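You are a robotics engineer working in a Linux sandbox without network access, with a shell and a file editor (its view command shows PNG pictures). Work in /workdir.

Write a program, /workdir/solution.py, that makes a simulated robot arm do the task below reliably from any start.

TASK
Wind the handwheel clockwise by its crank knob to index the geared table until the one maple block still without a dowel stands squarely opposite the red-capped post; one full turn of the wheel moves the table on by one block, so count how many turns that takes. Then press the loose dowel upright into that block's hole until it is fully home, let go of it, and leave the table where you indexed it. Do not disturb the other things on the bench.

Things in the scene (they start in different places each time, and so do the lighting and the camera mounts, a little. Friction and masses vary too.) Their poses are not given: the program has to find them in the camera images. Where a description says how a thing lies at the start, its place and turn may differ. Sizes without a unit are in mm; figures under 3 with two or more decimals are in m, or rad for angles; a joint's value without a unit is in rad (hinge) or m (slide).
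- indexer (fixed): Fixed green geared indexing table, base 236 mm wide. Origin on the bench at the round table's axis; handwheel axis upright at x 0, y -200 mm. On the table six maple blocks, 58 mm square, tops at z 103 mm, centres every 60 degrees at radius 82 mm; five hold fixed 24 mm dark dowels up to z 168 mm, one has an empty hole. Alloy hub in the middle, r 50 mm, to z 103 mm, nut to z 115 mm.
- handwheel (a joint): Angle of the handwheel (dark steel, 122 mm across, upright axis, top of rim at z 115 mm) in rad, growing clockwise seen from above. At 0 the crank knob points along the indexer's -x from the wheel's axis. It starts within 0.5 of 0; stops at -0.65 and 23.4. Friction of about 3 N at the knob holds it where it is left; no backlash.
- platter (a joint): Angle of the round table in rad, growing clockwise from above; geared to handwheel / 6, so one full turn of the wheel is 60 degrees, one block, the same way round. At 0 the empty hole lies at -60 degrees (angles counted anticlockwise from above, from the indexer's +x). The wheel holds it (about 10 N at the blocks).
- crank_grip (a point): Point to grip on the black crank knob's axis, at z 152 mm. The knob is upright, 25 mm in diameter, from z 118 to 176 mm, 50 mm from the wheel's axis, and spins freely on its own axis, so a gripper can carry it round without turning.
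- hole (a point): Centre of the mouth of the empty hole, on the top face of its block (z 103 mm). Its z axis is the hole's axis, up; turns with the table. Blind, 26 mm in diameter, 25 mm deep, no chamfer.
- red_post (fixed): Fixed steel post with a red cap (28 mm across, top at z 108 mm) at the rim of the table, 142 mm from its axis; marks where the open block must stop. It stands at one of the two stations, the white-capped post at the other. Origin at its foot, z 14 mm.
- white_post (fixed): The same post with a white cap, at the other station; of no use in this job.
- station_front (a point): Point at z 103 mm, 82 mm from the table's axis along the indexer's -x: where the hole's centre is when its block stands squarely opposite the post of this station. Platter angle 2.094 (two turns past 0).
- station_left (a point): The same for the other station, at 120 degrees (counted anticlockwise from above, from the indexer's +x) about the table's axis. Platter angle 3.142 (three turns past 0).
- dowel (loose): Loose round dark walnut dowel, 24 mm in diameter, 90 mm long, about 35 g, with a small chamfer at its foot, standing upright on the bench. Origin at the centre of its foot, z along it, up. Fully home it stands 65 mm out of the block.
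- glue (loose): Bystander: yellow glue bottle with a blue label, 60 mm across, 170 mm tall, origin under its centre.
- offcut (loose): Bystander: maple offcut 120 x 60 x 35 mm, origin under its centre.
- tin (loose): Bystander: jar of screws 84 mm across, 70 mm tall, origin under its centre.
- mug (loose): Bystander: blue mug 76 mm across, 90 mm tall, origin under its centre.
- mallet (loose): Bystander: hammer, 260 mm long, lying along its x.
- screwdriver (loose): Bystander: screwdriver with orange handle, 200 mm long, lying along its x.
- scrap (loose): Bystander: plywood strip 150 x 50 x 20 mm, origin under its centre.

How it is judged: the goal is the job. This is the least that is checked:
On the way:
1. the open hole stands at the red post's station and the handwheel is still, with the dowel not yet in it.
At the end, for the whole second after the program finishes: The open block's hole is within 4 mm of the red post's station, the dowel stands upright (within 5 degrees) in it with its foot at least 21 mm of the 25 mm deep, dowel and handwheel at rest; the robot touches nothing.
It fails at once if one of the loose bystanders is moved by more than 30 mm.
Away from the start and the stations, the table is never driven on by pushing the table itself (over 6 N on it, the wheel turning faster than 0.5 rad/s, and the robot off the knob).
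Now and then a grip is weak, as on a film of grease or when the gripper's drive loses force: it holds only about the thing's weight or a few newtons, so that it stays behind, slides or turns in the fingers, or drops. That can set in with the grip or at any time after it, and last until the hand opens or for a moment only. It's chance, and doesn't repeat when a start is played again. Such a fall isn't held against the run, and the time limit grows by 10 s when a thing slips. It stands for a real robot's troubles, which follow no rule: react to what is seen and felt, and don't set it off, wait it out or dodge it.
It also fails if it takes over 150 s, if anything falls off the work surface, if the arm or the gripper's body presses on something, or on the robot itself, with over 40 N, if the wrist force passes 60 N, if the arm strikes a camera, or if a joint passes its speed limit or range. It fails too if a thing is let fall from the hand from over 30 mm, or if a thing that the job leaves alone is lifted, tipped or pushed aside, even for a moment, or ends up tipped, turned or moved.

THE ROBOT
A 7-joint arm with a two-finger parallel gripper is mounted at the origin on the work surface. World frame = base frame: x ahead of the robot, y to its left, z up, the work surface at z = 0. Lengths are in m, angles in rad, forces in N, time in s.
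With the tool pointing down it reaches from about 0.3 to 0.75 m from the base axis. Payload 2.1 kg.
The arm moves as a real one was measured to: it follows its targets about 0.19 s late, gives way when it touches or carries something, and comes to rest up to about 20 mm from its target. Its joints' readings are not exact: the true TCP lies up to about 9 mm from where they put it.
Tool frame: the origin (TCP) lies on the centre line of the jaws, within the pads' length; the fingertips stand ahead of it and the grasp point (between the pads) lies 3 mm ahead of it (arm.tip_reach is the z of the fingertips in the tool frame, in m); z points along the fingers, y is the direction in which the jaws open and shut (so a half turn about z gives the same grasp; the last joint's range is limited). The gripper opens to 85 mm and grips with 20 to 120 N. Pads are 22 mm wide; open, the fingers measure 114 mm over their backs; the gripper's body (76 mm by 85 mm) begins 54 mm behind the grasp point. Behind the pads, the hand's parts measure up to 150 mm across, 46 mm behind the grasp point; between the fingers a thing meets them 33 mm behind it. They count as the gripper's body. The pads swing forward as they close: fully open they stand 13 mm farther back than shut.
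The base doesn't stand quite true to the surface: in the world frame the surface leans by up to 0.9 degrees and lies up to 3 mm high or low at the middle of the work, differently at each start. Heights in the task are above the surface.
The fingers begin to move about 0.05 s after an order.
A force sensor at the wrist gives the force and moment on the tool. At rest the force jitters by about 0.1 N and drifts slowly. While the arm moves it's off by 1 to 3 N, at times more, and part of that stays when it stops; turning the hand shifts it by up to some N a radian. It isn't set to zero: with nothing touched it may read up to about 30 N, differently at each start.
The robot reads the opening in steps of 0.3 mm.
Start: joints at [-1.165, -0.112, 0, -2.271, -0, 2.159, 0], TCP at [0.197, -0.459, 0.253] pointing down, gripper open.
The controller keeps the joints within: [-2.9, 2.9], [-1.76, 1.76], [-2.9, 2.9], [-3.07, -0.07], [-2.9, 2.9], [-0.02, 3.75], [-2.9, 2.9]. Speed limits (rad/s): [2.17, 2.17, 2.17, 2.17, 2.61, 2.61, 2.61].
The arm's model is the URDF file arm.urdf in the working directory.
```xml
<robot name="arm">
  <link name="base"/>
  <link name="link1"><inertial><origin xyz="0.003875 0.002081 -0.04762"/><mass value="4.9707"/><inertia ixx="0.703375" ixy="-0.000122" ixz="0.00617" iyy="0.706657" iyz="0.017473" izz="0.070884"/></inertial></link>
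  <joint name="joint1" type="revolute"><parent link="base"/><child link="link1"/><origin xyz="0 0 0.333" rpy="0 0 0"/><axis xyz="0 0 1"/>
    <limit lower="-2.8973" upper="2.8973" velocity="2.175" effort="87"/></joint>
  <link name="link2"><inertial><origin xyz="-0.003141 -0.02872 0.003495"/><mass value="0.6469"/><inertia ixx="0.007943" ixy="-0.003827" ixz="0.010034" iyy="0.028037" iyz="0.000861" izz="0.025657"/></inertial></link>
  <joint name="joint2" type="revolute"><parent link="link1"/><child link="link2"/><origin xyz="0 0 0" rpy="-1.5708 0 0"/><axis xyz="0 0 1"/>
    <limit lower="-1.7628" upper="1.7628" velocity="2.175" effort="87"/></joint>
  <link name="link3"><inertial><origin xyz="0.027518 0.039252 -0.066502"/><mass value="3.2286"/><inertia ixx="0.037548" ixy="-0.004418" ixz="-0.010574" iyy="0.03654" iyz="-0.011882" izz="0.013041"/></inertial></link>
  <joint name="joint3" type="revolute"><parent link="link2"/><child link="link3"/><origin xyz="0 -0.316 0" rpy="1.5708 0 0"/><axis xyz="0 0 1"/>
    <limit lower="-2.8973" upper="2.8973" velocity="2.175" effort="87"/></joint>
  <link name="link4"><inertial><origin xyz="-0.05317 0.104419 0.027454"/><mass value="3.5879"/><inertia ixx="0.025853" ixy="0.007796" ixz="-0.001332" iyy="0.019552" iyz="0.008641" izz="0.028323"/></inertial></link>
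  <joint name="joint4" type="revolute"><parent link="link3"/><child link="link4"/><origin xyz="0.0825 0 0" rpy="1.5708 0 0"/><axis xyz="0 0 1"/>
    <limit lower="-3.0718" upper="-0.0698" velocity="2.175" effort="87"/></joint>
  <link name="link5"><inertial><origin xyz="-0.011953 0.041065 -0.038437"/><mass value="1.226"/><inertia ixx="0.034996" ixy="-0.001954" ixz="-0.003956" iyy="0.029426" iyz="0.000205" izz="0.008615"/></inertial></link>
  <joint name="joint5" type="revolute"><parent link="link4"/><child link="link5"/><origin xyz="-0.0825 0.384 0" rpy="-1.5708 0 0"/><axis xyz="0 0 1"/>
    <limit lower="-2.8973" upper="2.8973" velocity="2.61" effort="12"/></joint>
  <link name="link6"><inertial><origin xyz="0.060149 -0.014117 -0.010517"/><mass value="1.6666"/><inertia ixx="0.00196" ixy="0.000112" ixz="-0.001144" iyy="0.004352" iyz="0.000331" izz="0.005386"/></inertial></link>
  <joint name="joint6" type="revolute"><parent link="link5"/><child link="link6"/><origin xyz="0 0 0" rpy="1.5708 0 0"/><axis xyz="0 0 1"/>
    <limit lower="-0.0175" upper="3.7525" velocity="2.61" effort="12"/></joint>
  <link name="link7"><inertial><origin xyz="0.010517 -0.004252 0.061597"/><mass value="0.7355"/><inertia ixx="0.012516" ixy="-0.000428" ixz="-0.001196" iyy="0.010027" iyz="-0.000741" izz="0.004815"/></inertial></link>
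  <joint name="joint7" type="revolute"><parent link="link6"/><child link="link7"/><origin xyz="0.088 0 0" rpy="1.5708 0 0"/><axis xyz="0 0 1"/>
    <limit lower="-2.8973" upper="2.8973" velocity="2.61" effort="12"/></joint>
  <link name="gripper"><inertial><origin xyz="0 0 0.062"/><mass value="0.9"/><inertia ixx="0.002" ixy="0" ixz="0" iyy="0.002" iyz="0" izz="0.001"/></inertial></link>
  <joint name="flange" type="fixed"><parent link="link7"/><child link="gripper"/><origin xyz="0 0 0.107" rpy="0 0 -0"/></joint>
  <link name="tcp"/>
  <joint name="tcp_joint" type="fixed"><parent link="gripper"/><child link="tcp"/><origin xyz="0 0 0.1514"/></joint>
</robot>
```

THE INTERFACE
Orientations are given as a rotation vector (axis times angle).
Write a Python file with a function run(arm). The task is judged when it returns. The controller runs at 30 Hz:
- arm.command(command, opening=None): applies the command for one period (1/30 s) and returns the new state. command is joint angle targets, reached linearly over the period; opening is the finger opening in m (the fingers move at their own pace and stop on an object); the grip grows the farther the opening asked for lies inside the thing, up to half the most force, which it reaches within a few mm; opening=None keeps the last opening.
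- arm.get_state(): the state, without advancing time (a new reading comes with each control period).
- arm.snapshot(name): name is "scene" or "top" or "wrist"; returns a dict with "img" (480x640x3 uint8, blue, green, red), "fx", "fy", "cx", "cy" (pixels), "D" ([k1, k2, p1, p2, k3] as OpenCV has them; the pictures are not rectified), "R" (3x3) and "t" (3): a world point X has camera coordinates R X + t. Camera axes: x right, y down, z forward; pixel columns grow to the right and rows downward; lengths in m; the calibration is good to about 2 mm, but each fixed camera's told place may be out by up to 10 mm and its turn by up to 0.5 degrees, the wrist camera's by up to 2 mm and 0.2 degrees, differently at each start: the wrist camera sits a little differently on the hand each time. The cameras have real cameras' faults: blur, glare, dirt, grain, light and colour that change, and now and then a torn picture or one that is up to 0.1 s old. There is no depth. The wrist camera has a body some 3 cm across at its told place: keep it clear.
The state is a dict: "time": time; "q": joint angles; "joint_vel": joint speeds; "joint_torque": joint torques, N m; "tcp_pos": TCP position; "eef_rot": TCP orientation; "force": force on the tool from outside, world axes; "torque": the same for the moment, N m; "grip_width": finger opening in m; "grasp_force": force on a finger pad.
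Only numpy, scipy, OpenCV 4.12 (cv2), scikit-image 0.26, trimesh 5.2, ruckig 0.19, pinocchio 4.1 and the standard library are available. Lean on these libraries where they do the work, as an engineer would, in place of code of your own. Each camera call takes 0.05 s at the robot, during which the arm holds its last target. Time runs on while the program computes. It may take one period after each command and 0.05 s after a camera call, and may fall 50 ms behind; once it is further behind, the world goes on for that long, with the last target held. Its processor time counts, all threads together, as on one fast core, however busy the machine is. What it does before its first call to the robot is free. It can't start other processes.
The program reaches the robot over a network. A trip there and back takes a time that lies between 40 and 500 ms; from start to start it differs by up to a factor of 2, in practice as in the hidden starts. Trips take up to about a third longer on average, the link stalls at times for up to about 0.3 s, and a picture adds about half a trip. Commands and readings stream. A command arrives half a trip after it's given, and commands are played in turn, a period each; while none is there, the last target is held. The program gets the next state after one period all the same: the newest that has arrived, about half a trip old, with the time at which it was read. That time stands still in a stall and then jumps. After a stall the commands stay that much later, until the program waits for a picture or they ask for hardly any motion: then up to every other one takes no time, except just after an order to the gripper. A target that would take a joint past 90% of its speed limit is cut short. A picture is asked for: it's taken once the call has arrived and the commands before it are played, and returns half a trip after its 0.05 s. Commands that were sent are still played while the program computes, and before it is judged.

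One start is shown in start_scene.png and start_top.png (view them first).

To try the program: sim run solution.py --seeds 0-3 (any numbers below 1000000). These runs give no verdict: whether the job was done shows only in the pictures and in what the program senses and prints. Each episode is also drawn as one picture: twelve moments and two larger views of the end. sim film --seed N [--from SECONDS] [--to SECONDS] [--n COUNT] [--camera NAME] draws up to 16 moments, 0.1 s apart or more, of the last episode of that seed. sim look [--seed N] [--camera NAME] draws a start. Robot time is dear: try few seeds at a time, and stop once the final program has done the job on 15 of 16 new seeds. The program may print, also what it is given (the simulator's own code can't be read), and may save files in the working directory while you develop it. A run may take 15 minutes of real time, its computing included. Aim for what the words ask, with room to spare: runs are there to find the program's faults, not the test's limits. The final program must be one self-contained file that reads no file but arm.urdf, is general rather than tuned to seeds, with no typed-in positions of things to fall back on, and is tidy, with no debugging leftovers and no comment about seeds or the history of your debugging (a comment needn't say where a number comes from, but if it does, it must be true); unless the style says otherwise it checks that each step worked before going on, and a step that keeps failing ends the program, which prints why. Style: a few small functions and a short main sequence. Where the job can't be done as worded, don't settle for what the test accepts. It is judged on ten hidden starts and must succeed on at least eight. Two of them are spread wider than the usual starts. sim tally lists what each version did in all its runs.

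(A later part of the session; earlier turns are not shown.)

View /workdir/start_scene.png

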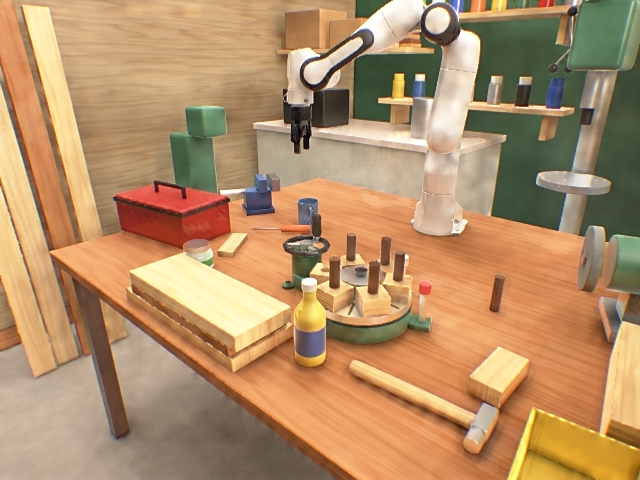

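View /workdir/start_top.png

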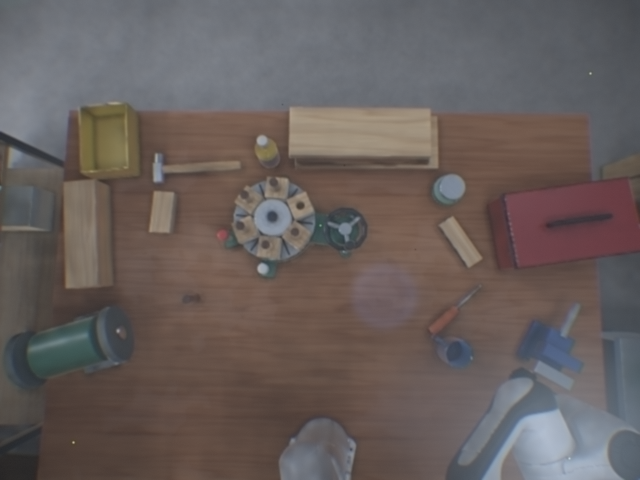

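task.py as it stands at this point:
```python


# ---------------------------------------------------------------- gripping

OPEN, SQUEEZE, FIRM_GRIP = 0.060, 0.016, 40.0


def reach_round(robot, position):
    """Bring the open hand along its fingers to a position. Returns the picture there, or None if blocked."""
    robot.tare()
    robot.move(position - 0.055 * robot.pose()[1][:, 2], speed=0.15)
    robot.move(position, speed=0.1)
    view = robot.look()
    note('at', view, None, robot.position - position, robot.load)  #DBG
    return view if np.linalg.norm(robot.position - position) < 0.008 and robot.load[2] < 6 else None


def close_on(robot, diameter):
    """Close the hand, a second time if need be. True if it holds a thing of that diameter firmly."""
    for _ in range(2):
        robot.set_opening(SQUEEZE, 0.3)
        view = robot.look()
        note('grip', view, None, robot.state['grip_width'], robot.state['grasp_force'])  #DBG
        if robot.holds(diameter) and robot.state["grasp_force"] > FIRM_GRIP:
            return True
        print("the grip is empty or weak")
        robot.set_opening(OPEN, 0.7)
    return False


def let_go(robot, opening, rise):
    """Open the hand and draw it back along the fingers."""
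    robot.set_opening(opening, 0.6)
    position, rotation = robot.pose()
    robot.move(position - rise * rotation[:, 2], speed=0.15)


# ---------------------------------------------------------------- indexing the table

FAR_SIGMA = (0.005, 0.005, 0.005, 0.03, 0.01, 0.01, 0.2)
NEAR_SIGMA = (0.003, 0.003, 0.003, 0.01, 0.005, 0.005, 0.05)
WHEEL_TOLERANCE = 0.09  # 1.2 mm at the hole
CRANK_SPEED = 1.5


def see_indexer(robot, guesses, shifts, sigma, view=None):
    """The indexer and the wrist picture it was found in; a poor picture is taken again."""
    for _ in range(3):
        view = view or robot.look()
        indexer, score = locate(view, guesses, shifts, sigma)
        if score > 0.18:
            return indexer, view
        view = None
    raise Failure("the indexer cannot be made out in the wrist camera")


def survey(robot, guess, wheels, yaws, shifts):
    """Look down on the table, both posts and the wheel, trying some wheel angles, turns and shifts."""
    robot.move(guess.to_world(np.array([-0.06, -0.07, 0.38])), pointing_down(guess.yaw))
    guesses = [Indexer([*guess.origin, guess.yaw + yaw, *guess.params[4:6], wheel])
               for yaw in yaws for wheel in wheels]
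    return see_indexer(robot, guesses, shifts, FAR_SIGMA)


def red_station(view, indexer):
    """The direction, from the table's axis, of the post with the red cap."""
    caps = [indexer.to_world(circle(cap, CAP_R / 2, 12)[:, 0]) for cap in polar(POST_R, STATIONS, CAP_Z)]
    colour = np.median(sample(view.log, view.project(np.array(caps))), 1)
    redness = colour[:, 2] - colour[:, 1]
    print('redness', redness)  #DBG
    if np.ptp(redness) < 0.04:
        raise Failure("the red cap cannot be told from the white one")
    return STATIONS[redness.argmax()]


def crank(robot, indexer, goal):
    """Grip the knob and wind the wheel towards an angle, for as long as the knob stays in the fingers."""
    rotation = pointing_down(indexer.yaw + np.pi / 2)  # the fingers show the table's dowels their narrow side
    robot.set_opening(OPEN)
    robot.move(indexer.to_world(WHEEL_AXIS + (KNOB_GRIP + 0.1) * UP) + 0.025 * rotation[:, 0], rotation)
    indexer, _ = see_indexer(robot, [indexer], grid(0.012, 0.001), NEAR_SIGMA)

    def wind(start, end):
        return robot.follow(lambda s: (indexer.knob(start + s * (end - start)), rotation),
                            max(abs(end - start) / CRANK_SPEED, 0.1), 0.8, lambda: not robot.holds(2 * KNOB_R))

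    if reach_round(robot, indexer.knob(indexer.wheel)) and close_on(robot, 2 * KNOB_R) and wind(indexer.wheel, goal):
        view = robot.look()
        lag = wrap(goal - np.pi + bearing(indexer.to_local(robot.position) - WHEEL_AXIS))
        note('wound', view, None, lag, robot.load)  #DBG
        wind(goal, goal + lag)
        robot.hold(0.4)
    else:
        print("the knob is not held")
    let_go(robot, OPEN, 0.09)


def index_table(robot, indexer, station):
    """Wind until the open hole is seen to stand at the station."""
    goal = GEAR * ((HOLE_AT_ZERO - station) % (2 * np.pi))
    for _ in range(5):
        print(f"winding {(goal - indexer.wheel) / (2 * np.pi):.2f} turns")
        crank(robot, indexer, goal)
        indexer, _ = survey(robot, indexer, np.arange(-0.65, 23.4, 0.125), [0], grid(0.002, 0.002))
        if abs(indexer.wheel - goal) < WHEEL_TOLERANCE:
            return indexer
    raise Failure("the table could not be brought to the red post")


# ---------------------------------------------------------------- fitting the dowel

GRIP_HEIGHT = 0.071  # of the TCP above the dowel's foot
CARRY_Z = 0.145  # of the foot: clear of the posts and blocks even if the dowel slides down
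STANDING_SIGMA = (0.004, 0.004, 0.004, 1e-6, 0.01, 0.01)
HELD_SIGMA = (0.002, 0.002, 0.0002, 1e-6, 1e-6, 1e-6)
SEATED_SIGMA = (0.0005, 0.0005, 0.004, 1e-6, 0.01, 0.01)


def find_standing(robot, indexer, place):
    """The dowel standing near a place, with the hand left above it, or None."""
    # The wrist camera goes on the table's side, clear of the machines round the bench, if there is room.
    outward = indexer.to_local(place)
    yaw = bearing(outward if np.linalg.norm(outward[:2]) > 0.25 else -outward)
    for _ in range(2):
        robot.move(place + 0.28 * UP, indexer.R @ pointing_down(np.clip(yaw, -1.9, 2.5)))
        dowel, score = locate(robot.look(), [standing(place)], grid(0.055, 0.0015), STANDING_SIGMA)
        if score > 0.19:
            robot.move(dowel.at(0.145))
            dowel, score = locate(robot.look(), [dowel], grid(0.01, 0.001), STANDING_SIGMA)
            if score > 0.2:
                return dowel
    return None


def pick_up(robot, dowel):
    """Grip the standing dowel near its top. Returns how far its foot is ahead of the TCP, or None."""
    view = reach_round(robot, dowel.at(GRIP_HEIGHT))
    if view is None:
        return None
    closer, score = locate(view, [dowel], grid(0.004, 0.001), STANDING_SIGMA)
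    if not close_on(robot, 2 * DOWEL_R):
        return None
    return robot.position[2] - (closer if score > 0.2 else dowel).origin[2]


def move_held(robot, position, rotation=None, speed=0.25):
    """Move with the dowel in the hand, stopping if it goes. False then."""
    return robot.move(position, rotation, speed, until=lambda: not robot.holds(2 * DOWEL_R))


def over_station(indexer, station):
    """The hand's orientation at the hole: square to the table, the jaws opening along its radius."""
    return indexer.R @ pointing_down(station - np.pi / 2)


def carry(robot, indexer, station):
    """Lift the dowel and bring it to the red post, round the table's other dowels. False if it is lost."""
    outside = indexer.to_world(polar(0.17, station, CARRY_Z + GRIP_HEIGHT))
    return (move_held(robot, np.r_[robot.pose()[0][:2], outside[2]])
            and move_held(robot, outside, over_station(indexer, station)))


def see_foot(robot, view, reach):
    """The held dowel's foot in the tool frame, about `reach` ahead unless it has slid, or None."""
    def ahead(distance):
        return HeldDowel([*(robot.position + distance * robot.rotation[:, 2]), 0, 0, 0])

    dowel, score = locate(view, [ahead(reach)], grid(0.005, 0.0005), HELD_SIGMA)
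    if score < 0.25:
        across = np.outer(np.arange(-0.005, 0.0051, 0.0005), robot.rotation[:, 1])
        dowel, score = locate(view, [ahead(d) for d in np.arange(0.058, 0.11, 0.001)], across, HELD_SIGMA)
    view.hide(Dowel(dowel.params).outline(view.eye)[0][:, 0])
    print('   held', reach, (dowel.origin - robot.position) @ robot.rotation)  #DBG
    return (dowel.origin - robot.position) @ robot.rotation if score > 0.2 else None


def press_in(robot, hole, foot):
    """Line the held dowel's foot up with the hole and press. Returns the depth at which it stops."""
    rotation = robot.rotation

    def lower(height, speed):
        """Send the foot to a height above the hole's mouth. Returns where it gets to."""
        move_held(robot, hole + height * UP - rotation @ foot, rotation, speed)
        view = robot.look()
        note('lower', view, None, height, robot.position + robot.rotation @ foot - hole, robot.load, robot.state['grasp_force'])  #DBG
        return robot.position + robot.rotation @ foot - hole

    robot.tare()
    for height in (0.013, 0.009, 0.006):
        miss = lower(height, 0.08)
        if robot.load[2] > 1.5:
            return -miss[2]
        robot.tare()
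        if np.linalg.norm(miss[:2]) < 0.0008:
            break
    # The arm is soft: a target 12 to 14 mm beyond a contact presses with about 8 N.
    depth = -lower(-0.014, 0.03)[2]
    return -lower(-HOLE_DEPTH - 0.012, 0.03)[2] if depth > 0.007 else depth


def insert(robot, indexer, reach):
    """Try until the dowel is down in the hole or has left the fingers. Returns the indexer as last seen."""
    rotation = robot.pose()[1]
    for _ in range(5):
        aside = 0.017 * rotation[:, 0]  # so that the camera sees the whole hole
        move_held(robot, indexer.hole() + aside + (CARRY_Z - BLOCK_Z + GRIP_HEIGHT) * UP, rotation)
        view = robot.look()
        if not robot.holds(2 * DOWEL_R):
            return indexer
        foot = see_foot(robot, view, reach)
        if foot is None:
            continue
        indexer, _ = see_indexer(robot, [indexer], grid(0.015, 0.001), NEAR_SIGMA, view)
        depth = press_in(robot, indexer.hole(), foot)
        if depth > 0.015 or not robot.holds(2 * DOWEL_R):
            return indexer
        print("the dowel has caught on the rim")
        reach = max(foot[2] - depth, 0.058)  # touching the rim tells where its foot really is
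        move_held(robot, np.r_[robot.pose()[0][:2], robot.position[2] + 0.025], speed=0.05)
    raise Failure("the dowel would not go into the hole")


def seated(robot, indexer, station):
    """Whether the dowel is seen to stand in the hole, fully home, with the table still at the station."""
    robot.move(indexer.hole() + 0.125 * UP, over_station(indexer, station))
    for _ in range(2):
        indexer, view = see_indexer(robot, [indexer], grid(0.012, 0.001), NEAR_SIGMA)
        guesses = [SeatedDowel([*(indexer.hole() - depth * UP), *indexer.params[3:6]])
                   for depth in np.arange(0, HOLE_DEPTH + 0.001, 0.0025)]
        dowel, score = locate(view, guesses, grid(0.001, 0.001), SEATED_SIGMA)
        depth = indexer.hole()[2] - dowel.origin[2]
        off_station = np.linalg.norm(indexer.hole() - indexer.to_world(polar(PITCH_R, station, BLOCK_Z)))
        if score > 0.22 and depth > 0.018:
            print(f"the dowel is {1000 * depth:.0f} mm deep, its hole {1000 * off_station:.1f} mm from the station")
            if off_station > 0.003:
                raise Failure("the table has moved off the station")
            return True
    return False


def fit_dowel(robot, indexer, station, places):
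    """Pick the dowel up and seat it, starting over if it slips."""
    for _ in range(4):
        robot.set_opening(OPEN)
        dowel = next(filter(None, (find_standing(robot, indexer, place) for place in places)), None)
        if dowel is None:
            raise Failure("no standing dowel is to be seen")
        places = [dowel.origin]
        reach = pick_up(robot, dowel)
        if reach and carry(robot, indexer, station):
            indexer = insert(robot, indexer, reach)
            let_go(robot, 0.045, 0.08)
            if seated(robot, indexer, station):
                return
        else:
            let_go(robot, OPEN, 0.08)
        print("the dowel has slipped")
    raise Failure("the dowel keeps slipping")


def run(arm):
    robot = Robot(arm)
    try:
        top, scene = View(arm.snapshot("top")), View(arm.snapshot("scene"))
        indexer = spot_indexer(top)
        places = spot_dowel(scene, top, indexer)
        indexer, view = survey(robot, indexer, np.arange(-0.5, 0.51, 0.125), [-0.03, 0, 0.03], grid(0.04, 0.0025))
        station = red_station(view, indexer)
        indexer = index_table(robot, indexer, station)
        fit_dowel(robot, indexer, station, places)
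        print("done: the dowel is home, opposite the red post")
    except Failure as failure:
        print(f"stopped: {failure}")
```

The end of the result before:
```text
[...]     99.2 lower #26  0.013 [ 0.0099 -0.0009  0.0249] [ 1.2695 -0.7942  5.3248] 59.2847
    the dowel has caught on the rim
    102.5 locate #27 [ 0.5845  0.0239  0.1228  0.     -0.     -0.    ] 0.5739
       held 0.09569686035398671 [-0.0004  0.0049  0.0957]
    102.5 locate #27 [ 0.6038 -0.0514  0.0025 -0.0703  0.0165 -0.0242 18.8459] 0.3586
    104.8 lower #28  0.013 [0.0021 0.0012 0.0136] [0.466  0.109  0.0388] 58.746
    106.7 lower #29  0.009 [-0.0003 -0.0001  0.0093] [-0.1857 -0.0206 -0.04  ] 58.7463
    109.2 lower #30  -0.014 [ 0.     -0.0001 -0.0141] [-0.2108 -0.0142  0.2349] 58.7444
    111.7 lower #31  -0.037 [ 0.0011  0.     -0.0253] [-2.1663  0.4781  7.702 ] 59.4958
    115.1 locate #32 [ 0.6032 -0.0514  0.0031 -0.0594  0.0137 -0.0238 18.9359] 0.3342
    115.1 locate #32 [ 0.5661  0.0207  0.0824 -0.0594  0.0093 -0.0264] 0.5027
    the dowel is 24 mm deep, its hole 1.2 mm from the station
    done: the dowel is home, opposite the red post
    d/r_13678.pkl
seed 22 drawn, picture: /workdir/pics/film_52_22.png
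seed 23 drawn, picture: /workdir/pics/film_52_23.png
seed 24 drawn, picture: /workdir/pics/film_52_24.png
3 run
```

```bash
cd /workdir; python - <<'E'
import re
s=open('task.py').read()
s=s.replace('''    if score < 0.25:
        across = np.outer(np.arange(-0.005, 0.0051, 0.0005), robot.rotation[:, 1])
        dowel, score = locate(view, [ahead(d) for d in np.arange(0.058, 0.11, 0.001)], across, HELD_SIGMA)
''','''    if score < 0.35:
        across = np.outer(np.arange(-0.005, 0.0051, 0.0005), robot.rotation[:, 1])
        slid, slid_score = locate(view, [ahead(d) for d in np.arange(0.058, 0.11, 0.001)], across, HELD_SIGMA)
        if slid_score > score + 0.1:
            dowel, score = slid, slid_score
''')
open('task.py','w').write(s)
head='''"""Index the geared table to the red post by its crank, then seat the loose dowel in the open block.

The fixed cameras give rough places. Everything that needs accuracy is measured with the wrist camera,
close to where it is needed, by fitting the things' known outlines to the edges in the picture.
"""
'''
s=head+open('vis.py').read()+open('rob.py').read()+s
s=re.sub(r'view = robot\.look\(\)\n(?=(?:.*lag = .*\n)?\s+note\(\'(?:grip|lower|wound))','robot.look()\n',s)
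s=''.join(l for l in s.splitlines(True) if '#DBG' not in l)
open('solution.py','w').write(s)
E
cat solution.py; awk 'length>120' solution.py
```

```text
"""Index the geared table to the red post by its crank, then seat the loose dowel in the open block.

The fixed cameras give rough places. Everything that needs accuracy is measured with the wrist camera,
close to where it is needed, by fitting the things' known outlines to the edges in the picture.
"""
import cv2
import numpy as np
import pinocchio as pin
from ruckig import InputParameter, Ruckig, Trajectory
from scipy.optimize import least_squares
from scipy.spatial.transform import Rotation
from skimage.feature import peak_local_max

# The indexer and the dowel, in m and rad.
BLOCK_Z, BLOCK_HALF, PITCH_R, HUB_R, NUT_R, NUT_Z = 0.103, 0.029, 0.082, 0.050, 0.014, 0.115
HOLE_R, HOLE_DEPTH, HOLE_AT_ZERO = 0.013, 0.025, np.radians(-60)
DOWEL_R, DOWEL_LEN, CHAMFER, PEG_TOP = 0.0118, 0.090, 0.002, 0.168
CAP_R, CAP_Z, POST_R, STATIONS = 0.014, 0.108, 0.142, np.radians([180, 120])
WHEEL_AXIS, GEAR = np.array([0.0, -0.2, 0.0]), 6
RIM_OUT, RIM_IN, RIM_Z, BOSS_R, SPOKE_HALF = 0.061, 0.047, 0.108, 0.016, 0.004
CRANK_R, KNOB_R, KNOB_FOOT, KNOB_TOP, KNOB_GRIP = 0.050, 0.0125, 0.118, 0.176, 0.152
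UP = np.array([0.0, 0.0, 1.0])


class Failure(Exception):
    """A step that cannot be completed; the message says why."""


# ---------------------------------------------------------------- geometry
# An edge sample is a pair (point, direction); an outline is an array of them.

def polar(radius, angle, z=0.0):
    return np.stack(np.broadcast_arrays(radius * np.cos(angle), radius * np.sin(angle), z), -1)


def unit(v):
    return v / (np.linalg.norm(v, axis=-1, keepdims=True) + 1e-12)


def bearing(v):
    return np.arctan2(v[1], v[0])


def wrap(angle):
    return (angle + np.pi) % (2 * np.pi) - np.pi


def circle(centre, radius, count):
    angles = np.arange(count) * 2 * np.pi / count
    return np.stack([centre + polar(radius, angles), polar(1.0, angles + np.pi / 2)], 1)


def lines(starts, ends, count):
    share = (np.arange(count)[:, None, None] + 0.5) / count
    points = starts + share * (ends - starts)
    return np.stack([points, np.broadcast_to(unit(ends - starts), points.shape)], 2).reshape(-1, 2, 3)


def polygon(corners, count):
    return lines(corners, np.roll(corners, 1, 0), count)


def flanks(foot, radius, length, eye, count):
    """The two silhouette lines of an upright cylinder."""
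    spread = np.arccos(min(radius / (np.linalg.norm((eye - foot)[:2]) + 1e-9), 1.0))
    sides = foot + polar(radius, bearing(eye - foot) + np.array([-spread, spread]))
    return lines(sides, sides + length * UP, count)


def hidden_by(points, eye, foot, radius, length):
    """Which points an upright cylinder hides from the eye."""
    start, ray = points - foot, eye - points
    closest = -np.sum(start[:, :2] * ray[:, :2], 1) / (np.sum(ray[:, :2] ** 2, 1) + 1e-12)
    span = np.sort([-start[:, 2] / ray[:, 2], (length - start[:, 2]) / ray[:, 2]], 0)
    near = start + np.clip(closest, *np.maximum(span, 0))[:, None] * ray
    return (np.hypot(near[:, 0], near[:, 1]) < radius) & (span[1] > 1e-6)


class Body:
    """A rigid thing. Its parameters begin with x, y, z, yaw and the tilts about x and y."""

    def __init__(self, params):
        self.params = np.array(params, float)
        self.origin, self.yaw = self.params[:3], self.params[3]
        self.R = Rotation.from_euler("ZYX", self.params[[3, 5, 4]]).as_matrix()

    def to_world(self, points):
        return points @ self.R.T + self.origin

    def to_local(self, points):
        return (points - self.origin) @ self.R

    def outline(self, eye):
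        """Edge samples in the world, and which of them the eye can see."""
        edges, visible = self.local_outline(self.to_local(eye))
        return np.stack([self.to_world(edges[:, 0]), edges[:, 1] @ self.R.T], 1), visible


class Indexer(Body):
    """The indexer; its seventh parameter is the handwheel's angle."""

    @property
    def wheel(self):
        return self.params[6]

    def hole(self):
        return self.to_world(polar(PITCH_R, HOLE_AT_ZERO - self.wheel / GEAR, BLOCK_Z))

    def knob(self, wheel):
        return self.to_world(WHEEL_AXIS + polar(CRANK_R, np.pi - wheel, KNOB_GRIP))

    def local_outline(self, eye):
        blocks = HOLE_AT_ZERO - self.wheel / GEAR + np.arange(6) * np.pi / 3
        centres = polar(PITCH_R, blocks, BLOCK_Z)
        corners = np.pi / 4 + np.arange(4) * np.pi / 2
        rim = np.pi - self.wheel + np.arange(12) * np.pi / 6
        parts = [circle(BLOCK_Z * UP, HUB_R, 48), circle(NUT_Z * UP, NUT_R, 12), circle(centres[0], HOLE_R, 24),
                 circle(WHEEL_AXIS + NUT_Z * UP, BOSS_R, 12)]
        parts += [polygon(c + polar(BLOCK_HALF * 2 ** 0.5, a + corners), 7) for c, a in zip(centres, blocks)]
        parts += [circle(cap, CAP_R, 16) for cap in polar(POST_R, STATIONS, CAP_Z)]
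        parts += [polygon(WHEEL_AXIS + polar(r, rim, RIM_Z), 3) for r in (RIM_OUT, RIM_IN)]
        for side in (-SPOKE_HALF, SPOKE_HALF):
            root = WHEEL_AXIS + polar(side, rim[::4] + np.pi / 2, RIM_Z)
            parts.append(lines(root + polar(0.020, rim[::4]), root + polar(0.044, rim[::4]), 4))
        pillars = [(c, DOWEL_R, PEG_TOP - BLOCK_Z) for c in centres[1:]]
        pillars.append((WHEEL_AXIS + polar(CRANK_R, rim[0], KNOB_FOOT), KNOB_R, KNOB_TOP - KNOB_FOOT))
        flat = np.concatenate(parts)
        visible = ~np.any([hidden_by(flat[:, 0], eye, foot, r + 0.002, h) for foot, r, h in pillars], 0)
        upright = np.concatenate([flanks(foot, r, h, eye, 5) for foot, r, h in pillars]
                                 + [circle(foot + h * UP, r, 14) for foot, r, h in pillars[:-1]])
        return np.concatenate([flat, upright]), np.concatenate([visible, np.ones(len(upright), bool)])


class Dowel(Body):
    """The loose dowel, with its origin at the centre of its foot."""

    @property
    def axis(self):
        return self.R[:, 2]

    def at(self, height):
        return self.origin + height * self.axis

    def local_outline(self, eye):
        base, length = CHAMFER * UP, DOWEL_LEN - CHAMFER
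        edges = np.concatenate([circle(base, DOWEL_R, 36), circle(DOWEL_LEN * UP, DOWEL_R, 36),
                                flanks(base, DOWEL_R, length, eye, 24)])
        return edges, ~hidden_by(edges[:, 0], eye, base, DOWEL_R - 0.0003, length)


class HeldDowel(Dowel):
    """The dowel in the hand: only its foot, which stands clear of the fingers."""

    def local_outline(self, eye):
        edges = np.concatenate([circle(CHAMFER * UP, DOWEL_R, 72), flanks(CHAMFER * UP, DOWEL_R, 0.02, eye, 4)])
        return edges, ~hidden_by(edges[:, 0], eye, CHAMFER * UP, DOWEL_R - 0.0003, DOWEL_LEN)


class SeatedDowel(Dowel):
    """The dowel with its foot in the hole: only the part that an empty hole cannot be taken for."""

    def local_outline(self, eye):
        edges = np.concatenate([circle(DOWEL_LEN * UP, DOWEL_R, 36),
                                flanks(DOWEL_LEN / 2 * UP, DOWEL_R, DOWEL_LEN / 2, eye, 8)])
        return edges, np.ones(len(edges), bool)


# ---------------------------------------------------------------- vision

def sample(img, uv):
    """Bilinear samples of an image; zero outside it."""
    grid = uv.reshape(len(uv), -1, 2).astype(np.float32)
    return cv2.remap(img, grid, None, cv2.INTER_LINEAR).reshape(uv.shape[:-1] + img.shape[2:])


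class View:
    """A rectified picture, its camera, and a mask of the pixels that show the scene."""

    def __init__(self, shot):
        self.K = np.array([[shot["fx"], 0, shot["cx"]], [0, shot["fy"], shot["cy"]], [0, 0, 1]])
        self.R, self.t = shot["R"], shot["t"]
        self.eye = -self.R.T @ self.t
        rectified = cv2.undistort(np.dstack([shot["img"], np.full((480, 640), 255, np.uint8)]), self.K, shot["D"])
        self.img = cv2.GaussianBlur(rectified[..., :3].astype(np.float32), (0, 0), 0.8)
        self.log = np.log(self.img + 10)
        self.mask = cv2.erode((rectified[..., 3] == 255).astype(np.float32), np.ones((9, 9)), borderValue=0)

    def project(self, points):
        p = (points @ self.R.T + self.t) @ self.K.T
        return p[..., :2] / p[..., 2:]

    def project_edges(self, edges):
        """Pixels and unit normals of edge samples."""
        uv = self.project(edges[..., 0, :])
        along = unit(self.project(edges[..., 0, :] + 1e-4 * edges[..., 1, :]) - uv)
        return uv, along[..., ::-1] * [1, -1]

    def hide(self, points):
        """Mask the convex hull of some points."""
        hull = cv2.convexHull(np.clip(self.project(points), -5000, 5000).astype(np.int32))
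        cv2.fillConvexPoly(self.mask, hull, 0)


def double_angle(v):
    return np.stack([v[..., 0] ** 2 - v[..., 1] ** 2, 2 * v[..., 0] * v[..., 1]], -1)


def edge_field(img, mask, blur):
    """Edge normals as double-angle vectors, alike on any clear edge whatever the light, less the wood grain."""
    gradient = np.stack([cv2.Scharr(img, cv2.CV_32F, 1, 0), cv2.Scharr(img, cv2.CV_32F, 0, 1)], -1)
    power = np.sum(gradient ** 2, (2, 3))
    weight = mask / (power + 6 * np.median(power[mask > 0]) + 1)
    field = double_angle(gradient).sum(2) * weight[..., None]
    return cv2.GaussianBlur(field, (0, 0), blur) - cv2.blur(field, (21, 21))


def match_scores(view, bodies, shifts, blur):
    """How well each body's outline, at each shift, lies on edges: 0.3 to 0.5 if it is there, 0.1 by chance."""
    field = edge_field(view.img, view.mask, blur)
    scores = []
    for body in bodies:
        edges, visible = body.outline(view.eye)
        uv, normal = view.project_edges(edges)
        visible = visible & (sample(view.mask, uv[None])[0] > 0.99)
        if visible.sum() < 12:
            scores.append(np.zeros(len(shifts)))
            continue
        found = sample(field, view.project(edges[visible, 0] + shifts[:, None]))
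        scores.append(np.sum(found * double_angle(normal[visible]), 2).mean(1))
    return np.array(scores)


def grid(reach, step):
    ticks = np.arange(-reach, reach + step / 2, step)
    return np.stack(np.meshgrid(ticks, ticks, [0.0], indexing="ij"), -1).reshape(-1, 3)


def find_edges(view, body, reach):
    """For each visible edge sample, the picture's edge within some pixels along its normal."""
    edges, visible = body.outline(view.eye)
    uv, normal = view.project_edges(edges)
    index = np.flatnonzero(visible & (sample(view.mask, uv[None])[0] > 0.99))
    if not len(index):
        raise Failure(f"the {type(body).__name__.lower()} is out of the camera's sight")
    uv, normal = uv[index], normal[index]
    steps = np.arange(-reach - 1, reach + 1.01, 0.5)
    pixels = uv[:, None] + steps[:, None] * normal[:, None]
    profile = sum(sample(view.img, pixels + k * normal[:, None, ::-1] * [1, -1]) for k in (-2, -1, 0, 1, 2)) / 5
    slope = np.linalg.norm(np.gradient(profile, axis=1), axis=2) * (sample(view.mask, pixels) > 0.99)
    peaks = (slope[:, 1:-1] > slope[:, :-2]) & (slope[:, 1:-1] >= slope[:, 2:])
    merit = peaks * slope[:, 1:-1] * np.exp(-0.5 * (steps[1:-1] / (0.7 * reach)) ** 2)
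    best = merit.argmax(1) + 1
    before, height, after = (slope[np.arange(len(best)), best + k] for k in (-1, 0, 1))
    offset = steps[best] + 0.25 * (before - after) / np.minimum(before - 2 * height + after, -1e-6)
    weight = peaks.any(1) * np.minimum(height / (np.median(height) + 1e-6), 1.0)
    return index, uv + np.clip(offset, -reach - 1, reach + 1)[:, None] * normal, normal, weight


def refine(view, guess, sigma):
    """Fit a body's outline to a picture's edges; sigma says how far each parameter of the guess may be out."""
    x = np.zeros(len(sigma))

    def body(x):
        return type(guess)(guess.params + x * sigma)

    for reach in (6, 4, 2.5, 2):
        index, uv, normal, weight = find_edges(view, body(x), reach)

        def misfit(x):
            return np.sum((view.project(body(x).outline(view.eye)[0][index, 0]) - uv) * normal, 1)

        start = misfit(x)
        slope = np.stack([(misfit(x + 1e-3 * e) - start) / 1e-3 for e in np.eye(len(x))], 1)

        def cost(step):
            scaled = (start + slope @ step) / (0.25 * reach)
            return np.r_[weight * np.sign(scaled) * np.sqrt(np.log1p(scaled ** 2)), x + step]

        x = x + least_squares(cost, np.zeros(len(x)), max_nfev=15).x
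    return body(x)


def locate(view, bodies, shifts, sigma):
    """Search some bodies at some shifts and refine the best. Returns it and its score."""
    scores = match_scores(view, bodies, shifts, 1.6)
    i, j = np.unravel_index(scores.argmax(), scores.shape)
    if scores[i, j] <= 0:
        return bodies[i], 0.0
    params = bodies[i].params.copy()
    params[:3] += shifts[j]
    body = refine(view, type(bodies[i])(params), np.array(sigma))
    score = match_scores(view, [body], np.zeros((1, 3)), 0.7).item()
    return body, score


def spot_indexer(view):
    """Rough pose of the indexer in a picture from above: its round parts, matched on a plan view."""
    cell, size = 0.002, 700
    plan = np.dstack([*np.meshgrid(np.arange(size), np.arange(size) - size / 2), np.zeros((size, size))])
    plan = plan * cell + BLOCK_Z * UP
    pixels = view.project(plan)
    field = edge_field(sample(view.img, pixels), sample(view.mask, pixels), 0.8)

    def rings(*radii):
        offsets = np.dstack(np.meshgrid(*[np.arange(-40, 41) * cell] * 2))
        band = sum(np.exp(-((np.linalg.norm(offsets, axis=2) - r) / cell) ** 2) for r in radii)
        kernel = double_angle(unit(offsets)) * (band / band.sum())[..., None]
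        return sum(cv2.filter2D(field[..., k], -1, kernel[..., k]) for k in (0, 1))

    hub, wheel, cap = rings(HUB_R, NUT_R), rings(RIM_OUT - 0.001, RIM_IN, BOSS_R), rings(CAP_R)
    centres = peak_local_max(hub, min_distance=3, num_peaks=30)
    yaws = np.radians(np.arange(-180, 180))

    def around(response, radius, angle):
        return sample(response, centres[:, None, ::-1] + polar(radius / cell, yaws + angle)[:, :2])

    score = (hub[tuple(centres.T)][:, None] + around(wheel, np.linalg.norm(WHEEL_AXIS), bearing(WHEEL_AXIS))
             + 0.4 * sum(around(cap, POST_R, station) for station in STATIONS))
    i, j = np.unravel_index(score.argmax(), score.shape)
    return Indexer([*plan[tuple(centres[i])][:2], 0, yaws[j], 0, 0, 0])


def hide_hand(view, state, tip_reach):
    """Mask the fingers in a wrist picture."""
    half = state["grip_width"] / 2
    tip = tip_reach - 0.013 * (half / 0.0425) ** 2
    R = Rotation.from_rotvec(state["eef_rot"]).as_matrix()
    for side in (-1, 1):
        pad = [(0.012, y, z) for y in (half - 0.001, half + 0.010) for z in (tip + 0.001, tip - 0.040)]
        links = [(0.014, y, tip - 0.036) for y in (half, half + 0.026)] + [(0.014, y, -0.050) for y in (0.012, 0.075)]
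        for part in (pad, links):
            corners = np.concatenate([np.array(part) * (front, side, 1) for front in (-1, 1)])
            view.hide(corners @ R.T + state["tcp_pos"])


def dark_match(view, dowel, shifts):
    """For each shift of a dowel, how well its silhouette bounds something dark (1 at best)."""
< truncated lines 338-454 >
...* (q - self.q), -0.4, 0.4), *self.friction)
        self.q, self.target = q, q + np.linalg.solve(self.stiffness(q), self.torque)
        self.state = self.arm.command(self.target, self.opening)

    def hold(self, seconds):
        for _ in range(round(seconds / PERIOD)):
            self.step(self.q)

    def follow(self, path, duration, ramp=0.5, until=None):
        """Follow a path (a function from 0..1 to a pose). False if `until` ended it early."""
        for share in timing(duration, ramp):
            start, q = self.q, self.solve(*path(share), self.q)
            for between in np.linspace(start, q, 2 + int(np.abs(q - start).max() / (JOINT_SPEED * PERIOD)))[1:]:
                self.step(between)
            if np.linalg.norm(self.load) > MOST_LOAD:
                self.step(np.array(self.state["q"]))
                raise Failure("the hand has run into something")
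            if until and until():
                return False
        return True

    def move(self, position, rotation=None, speed=0.25, until=None):
        """Move in a straight line, turning the hand the way that does not pass its back to the base."""
        p, R = self.pose()
        rotation = R if rotation is None else rotation
        spin = wrap(bearing(rotation[:, 1]) + np.pi / 2) - wrap(bearing(R[:, 1]) + np.pi / 2)
        lean = pin.log3(R.T @ pin.exp3(-spin * UP) @ rotation)
        duration = max(np.linalg.norm(position - p) / speed, np.hypot(spin, np.linalg.norm(lean)) / 1.1, 0.05)
        return self.follow(lambda s: (p + s * (position - p), pin.exp3(s * spin * UP) @ R @ pin.exp3(s * lean)),
                           duration, until=until)

    def look(self, camera="wrist"):
        """A picture taken at rest. It also brings the state up to date with the commands sent."""
        self.hold(0.5)
        for _ in range(4):
            shot = self.arm.snapshot(camera)
            self.state = self.arm.get_state()
            if np.abs(self.state["joint_vel"]).max() < 0.015:
                break
        view = View(shot)
        if camera == "wrist":
            hide_hand(view, self.state, self.arm.tip_reach)
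        return view

    def tare(self):
        """At rest and touching nothing: plan on from where the joints are, and note force and friction."""
        self.q, self.free_force = np.array(self.state["q"]), self.state["force"]
        needed = self.stiffness(self.q) @ (self.target - self.q)
        pushing = self.torque == self.friction
        self.friction = np.where(pushing, np.clip(needed, FRICTION - 0.4, FRICTION + 0.4), self.friction)
        self.friction = np.array([np.minimum(self.friction[0], needed), np.maximum(self.friction[1], needed)])
        self.torque = needed

    def set_opening(self, opening, seconds=0.0):
        self.opening = opening
        self.hold(seconds)

    def holds(self, diameter):
        return abs(self.state["grip_width"] - diameter) < 0.003 and self.state["grasp_force"] > 1.0


# ---------------------------------------------------------------- gripping

OPEN, SQUEEZE, FIRM_GRIP = 0.060, 0.016, 40.0


def reach_round(robot, position):
    """Bring the open hand along its fingers to a position. Returns the picture there, or None if blocked."""
    robot.tare()
    robot.move(position - 0.055 * robot.pose()[1][:, 2], speed=0.15)
    robot.move(position, speed=0.1)
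    view = robot.look()
    return view if np.linalg.norm(robot.position - position) < 0.008 and robot.load[2] < 6 else None


def close_on(robot, diameter):
    """Close the hand, a second time if need be. True if it holds a thing of that diameter firmly."""
    for _ in range(2):
        robot.set_opening(SQUEEZE, 0.3)
        robot.look()
        if robot.holds(diameter) and robot.state["grasp_force"] > FIRM_GRIP:
            return True
        print("the grip is empty or weak")
        robot.set_opening(OPEN, 0.7)
    return False


def let_go(robot, opening, rise):
    """Open the hand and draw it back along the fingers."""
    robot.set_opening(opening, 0.6)
    position, rotation = robot.pose()
    robot.move(position - rise * rotation[:, 2], speed=0.15)


# ---------------------------------------------------------------- indexing the table

FAR_SIGMA = (0.005, 0.005, 0.005, 0.03, 0.01, 0.01, 0.2)
NEAR_SIGMA = (0.003, 0.003, 0.003, 0.01, 0.005, 0.005, 0.05)
WHEEL_TOLERANCE = 0.09  # 1.2 mm at the hole
CRANK_SPEED = 1.5


def see_indexer(robot, guesses, shifts, sigma, view=None):
    """The indexer and the wrist picture it was found in; a poor picture is taken again."""
    for _ in range(3):
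        view = view or robot.look()
        indexer, score = locate(view, guesses, shifts, sigma)
        if score > 0.18:
            return indexer, view
        view = None
    raise Failure("the indexer cannot be made out in the wrist camera")


def survey(robot, guess, wheels, yaws, shifts):
    """Look down on the table, both posts and the wheel, trying some wheel angles, turns and shifts."""
    robot.move(guess.to_world(np.array([-0.06, -0.07, 0.38])), pointing_down(guess.yaw))
    guesses = [Indexer([*guess.origin, guess.yaw + yaw, *guess.params[4:6], wheel])
               for yaw in yaws for wheel in wheels]
    return see_indexer(robot, guesses, shifts, FAR_SIGMA)


def red_station(view, indexer):
    """The direction, from the table's axis, of the post with the red cap."""
    caps = [indexer.to_world(circle(cap, CAP_R / 2, 12)[:, 0]) for cap in polar(POST_R, STATIONS, CAP_Z)]
    colour = np.median(sample(view.log, view.project(np.array(caps))), 1)
    redness = colour[:, 2] - colour[:, 1]
    if np.ptp(redness) < 0.04:
        raise Failure("the red cap cannot be told from the white one")
    return STATIONS[redness.argmax()]


def crank(robot, indexer, goal):
    """Grip the knob and wind the wheel towards an angle, for as long as the knob stays in the fingers."""
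    rotation = pointing_down(indexer.yaw + np.pi / 2)  # the fingers show the table's dowels their narrow side
    robot.set_opening(OPEN)
    robot.move(indexer.to_world(WHEEL_AXIS + (KNOB_GRIP + 0.1) * UP) + 0.025 * rotation[:, 0], rotation)
    indexer, _ = see_indexer(robot, [indexer], grid(0.012, 0.001), NEAR_SIGMA)

    def wind(start, end):
        return robot.follow(lambda s: (indexer.knob(start + s * (end - start)), rotation),
                            max(abs(end - start) / CRANK_SPEED, 0.1), 0.8, lambda: not robot.holds(2 * KNOB_R))

    if reach_round(robot, indexer.knob(indexer.wheel)) and close_on(robot, 2 * KNOB_R) and wind(indexer.wheel, goal):
        robot.look()
        lag = wrap(goal - np.pi + bearing(indexer.to_local(robot.position) - WHEEL_AXIS))
        wind(goal, goal + lag)
        robot.hold(0.4)
    else:
        print("the knob is not held")
    let_go(robot, OPEN, 0.09)


def index_table(robot, indexer, station):
    """Wind until the open hole is seen to stand at the station."""
    goal = GEAR * ((HOLE_AT_ZERO - station) % (2 * np.pi))
    for _ in range(5):
        print(f"winding {(goal - indexer.wheel) / (2 * np.pi):.2f} turns")
        crank(robot, indexer, goal)
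        indexer, _ = survey(robot, indexer, np.arange(-0.65, 23.4, 0.125), [0], grid(0.002, 0.002))
        if abs(indexer.wheel - goal) < WHEEL_TOLERANCE:
            return indexer
    raise Failure("the table could not be brought to the red post")


# ---------------------------------------------------------------- fitting the dowel

GRIP_HEIGHT = 0.071  # of the TCP above the dowel's foot
CARRY_Z = 0.145  # of the foot: clear of the posts and blocks even if the dowel slides down
STANDING_SIGMA = (0.004, 0.004, 0.004, 1e-6, 0.01, 0.01)
HELD_SIGMA = (0.002, 0.002, 0.0002, 1e-6, 1e-6, 1e-6)
SEATED_SIGMA = (0.0005, 0.0005, 0.004, 1e-6, 0.01, 0.01)


def find_standing(robot, indexer, place):
    """The dowel standing near a place, with the hand left above it, or None."""
    # The wrist camera goes on the table's side, clear of the machines round the bench, if there is room.
    outward = indexer.to_local(place)
    yaw = bearing(outward if np.linalg.norm(outward[:2]) > 0.25 else -outward)
    for _ in range(2):
        robot.move(place + 0.28 * UP, indexer.R @ pointing_down(np.clip(yaw, -1.9, 2.5)))
        dowel, score = locate(robot.look(), [standing(place)], grid(0.055, 0.0015), STANDING_SIGMA)
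        if score > 0.19:
            robot.move(dowel.at(0.145))
            dowel, score = locate(robot.look(), [dowel], grid(0.01, 0.001), STANDING_SIGMA)
            if score > 0.2:
                return dowel
    return None


def pick_up(robot, dowel):
    """Grip the standing dowel near its top. Returns how far its foot is ahead of the TCP, or None."""
    view = reach_round(robot, dowel.at(GRIP_HEIGHT))
    if view is None:
        return None
    closer, score = locate(view, [dowel], grid(0.004, 0.001), STANDING_SIGMA)
    if not close_on(robot, 2 * DOWEL_R):
        return None
    return robot.position[2] - (closer if score > 0.2 else dowel).origin[2]


def move_held(robot, position, rotation=None, speed=0.25):
    """Move with the dowel in the hand, stopping if it goes. False then."""
    return robot.move(position, rotation, speed, until=lambda: not robot.holds(2 * DOWEL_R))


def over_station(indexer, station):
    """The hand's orientation at the hole: square to the table, the jaws opening along its radius."""
    return indexer.R @ pointing_down(station - np.pi / 2)


def carry(robot, indexer, station):
    """Lift the dowel and bring it to the red post, round the table's other dowels. False if it is lost."""
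    outside = indexer.to_world(polar(0.17, station, CARRY_Z + GRIP_HEIGHT))
    return (move_held(robot, np.r_[robot.pose()[0][:2], outside[2]])
            and move_held(robot, outside, over_station(indexer, station)))


def see_foot(robot, view, reach):
    """The held dowel's foot in the tool frame, about `reach` ahead unless it has slid, or None."""
    def ahead(distance):
        return HeldDowel([*(robot.position + distance * robot.rotation[:, 2]), 0, 0, 0])

    dowel, score = locate(view, [ahead(reach)], grid(0.005, 0.0005), HELD_SIGMA)
    if score < 0.35:
        across = np.outer(np.arange(-0.005, 0.0051, 0.0005), robot.rotation[:, 1])
        slid, slid_score = locate(view, [ahead(d) for d in np.arange(0.058, 0.11, 0.001)], across, HELD_SIGMA)
        if slid_score > score + 0.1:
            dowel, score = slid, slid_score
    view.hide(Dowel(dowel.params).outline(view.eye)[0][:, 0])
    return (dowel.origin - robot.position) @ robot.rotation if score > 0.2 else None


def press_in(robot, hole, foot):
    """Line the held dowel's foot up with the hole and press. Returns the depth at which it stops."""
    rotation = robot.rotation

    def lower(height, speed):
        """Send the foot to a height above the hole's mouth. Returns where it gets to."""
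        move_held(robot, hole + height * UP - rotation @ foot, rotation, speed)
        robot.look()
        return robot.position + robot.rotation @ foot - hole

    robot.tare()
    for height in (0.013, 0.009, 0.006):
        miss = lower(height, 0.08)
        if robot.load[2] > 1.5:
            return -miss[2]
        robot.tare()
        if np.linalg.norm(miss[:2]) < 0.0008:
            break
    # The arm is soft: a target 12 to 14 mm beyond a contact presses with about 8 N.
    depth = -lower(-0.014, 0.03)[2]
    return -lower(-HOLE_DEPTH - 0.012, 0.03)[2] if depth > 0.007 else depth


def insert(robot, indexer, reach):
    """Try until the dowel is down in the hole or has left the fingers. Returns the indexer as last seen."""
    rotation = robot.pose()[1]
    for _ in range(5):
        aside = 0.017 * rotation[:, 0]  # so that the camera sees the whole hole
        move_held(robot, indexer.hole() + aside + (CARRY_Z - BLOCK_Z + GRIP_HEIGHT) * UP, rotation)
        view = robot.look()
        if not robot.holds(2 * DOWEL_R):
            return indexer
        foot = see_foot(robot, view, reach)
        if foot is None:
            continue
        indexer, _ = see_indexer(robot, [indexer], grid(0.015, 0.001), NEAR_SIGMA, view)
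        depth = press_in(robot, indexer.hole(), foot)
        if depth > 0.015 or not robot.holds(2 * DOWEL_R):
            return indexer
        print("the dowel has caught on the rim")
        reach = max(foot[2] - depth, 0.058)  # touching the rim tells where its foot really is
        move_held(robot, np.r_[robot.pose()[0][:2], robot.position[2] + 0.025], speed=0.05)
    raise Failure("the dowel would not go into the hole")


def seated(robot, indexer, station):
    """Whether the dowel is seen to stand in the hole, fully home, with the table still at the station."""
    robot.move(indexer.hole() + 0.125 * UP, over_station(indexer, station))
    for _ in range(2):
        indexer, view = see_indexer(robot, [indexer], grid(0.012, 0.001), NEAR_SIGMA)
        guesses = [SeatedDowel([*(indexer.hole() - depth * UP), *indexer.params[3:6]])
                   for depth in np.arange(0, HOLE_DEPTH + 0.001, 0.0025)]
        dowel, score = locate(view, guesses, grid(0.001, 0.001), SEATED_SIGMA)
        depth = indexer.hole()[2] - dowel.origin[2]
        off_station = np.linalg.norm(indexer.hole() - indexer.to_world(polar(PITCH_R, station, BLOCK_Z)))
        if score > 0.22 and depth > 0.018:
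            print(f"the dowel is {1000 * depth:.0f} mm deep, its hole {1000 * off_station:.1f} mm from the station")
            if off_station > 0.003:
                raise Failure("the table has moved off the station")
            return True
    return False


def fit_dowel(robot, indexer, station, places):
    """Pick the dowel up and seat it, starting over if it slips."""
    for _ in range(4):
        robot.set_opening(OPEN)
        dowel = next(filter(None, (find_standing(robot, indexer, place) for place in places)), None)
        if dowel is None:
            raise Failure("no standing dowel is to be seen")
        places = [dowel.origin]
        reach = pick_up(robot, dowel)
        if reach and carry(robot, indexer, station):
            indexer = insert(robot, indexer, reach)
            let_go(robot, 0.045, 0.08)
            if seated(robot, indexer, station):
                return
        else:
            let_go(robot, OPEN, 0.08)
        print("the dowel has slipped")
    raise Failure("the dowel keeps slipping")


def run(arm):
    robot = Robot(arm)
    try:
        top, scene = View(arm.snapshot("top")), View(arm.snapshot("scene"))
        indexer = spot_indexer(top)
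        places = spot_dowel(scene, top, indexer)
        indexer, view = survey(robot, indexer, np.arange(-0.5, 0.51, 0.125), [-0.03, 0, 0.03], grid(0.04, 0.0025))
        station = red_station(view, indexer)
        indexer = index_table(robot, indexer, station)
        fit_dowel(robot, indexer, station, places)
        print("done: the dowel is home, opposite the red post")
    except Failure as failure:
        print(f"stopped: {failure}")
```

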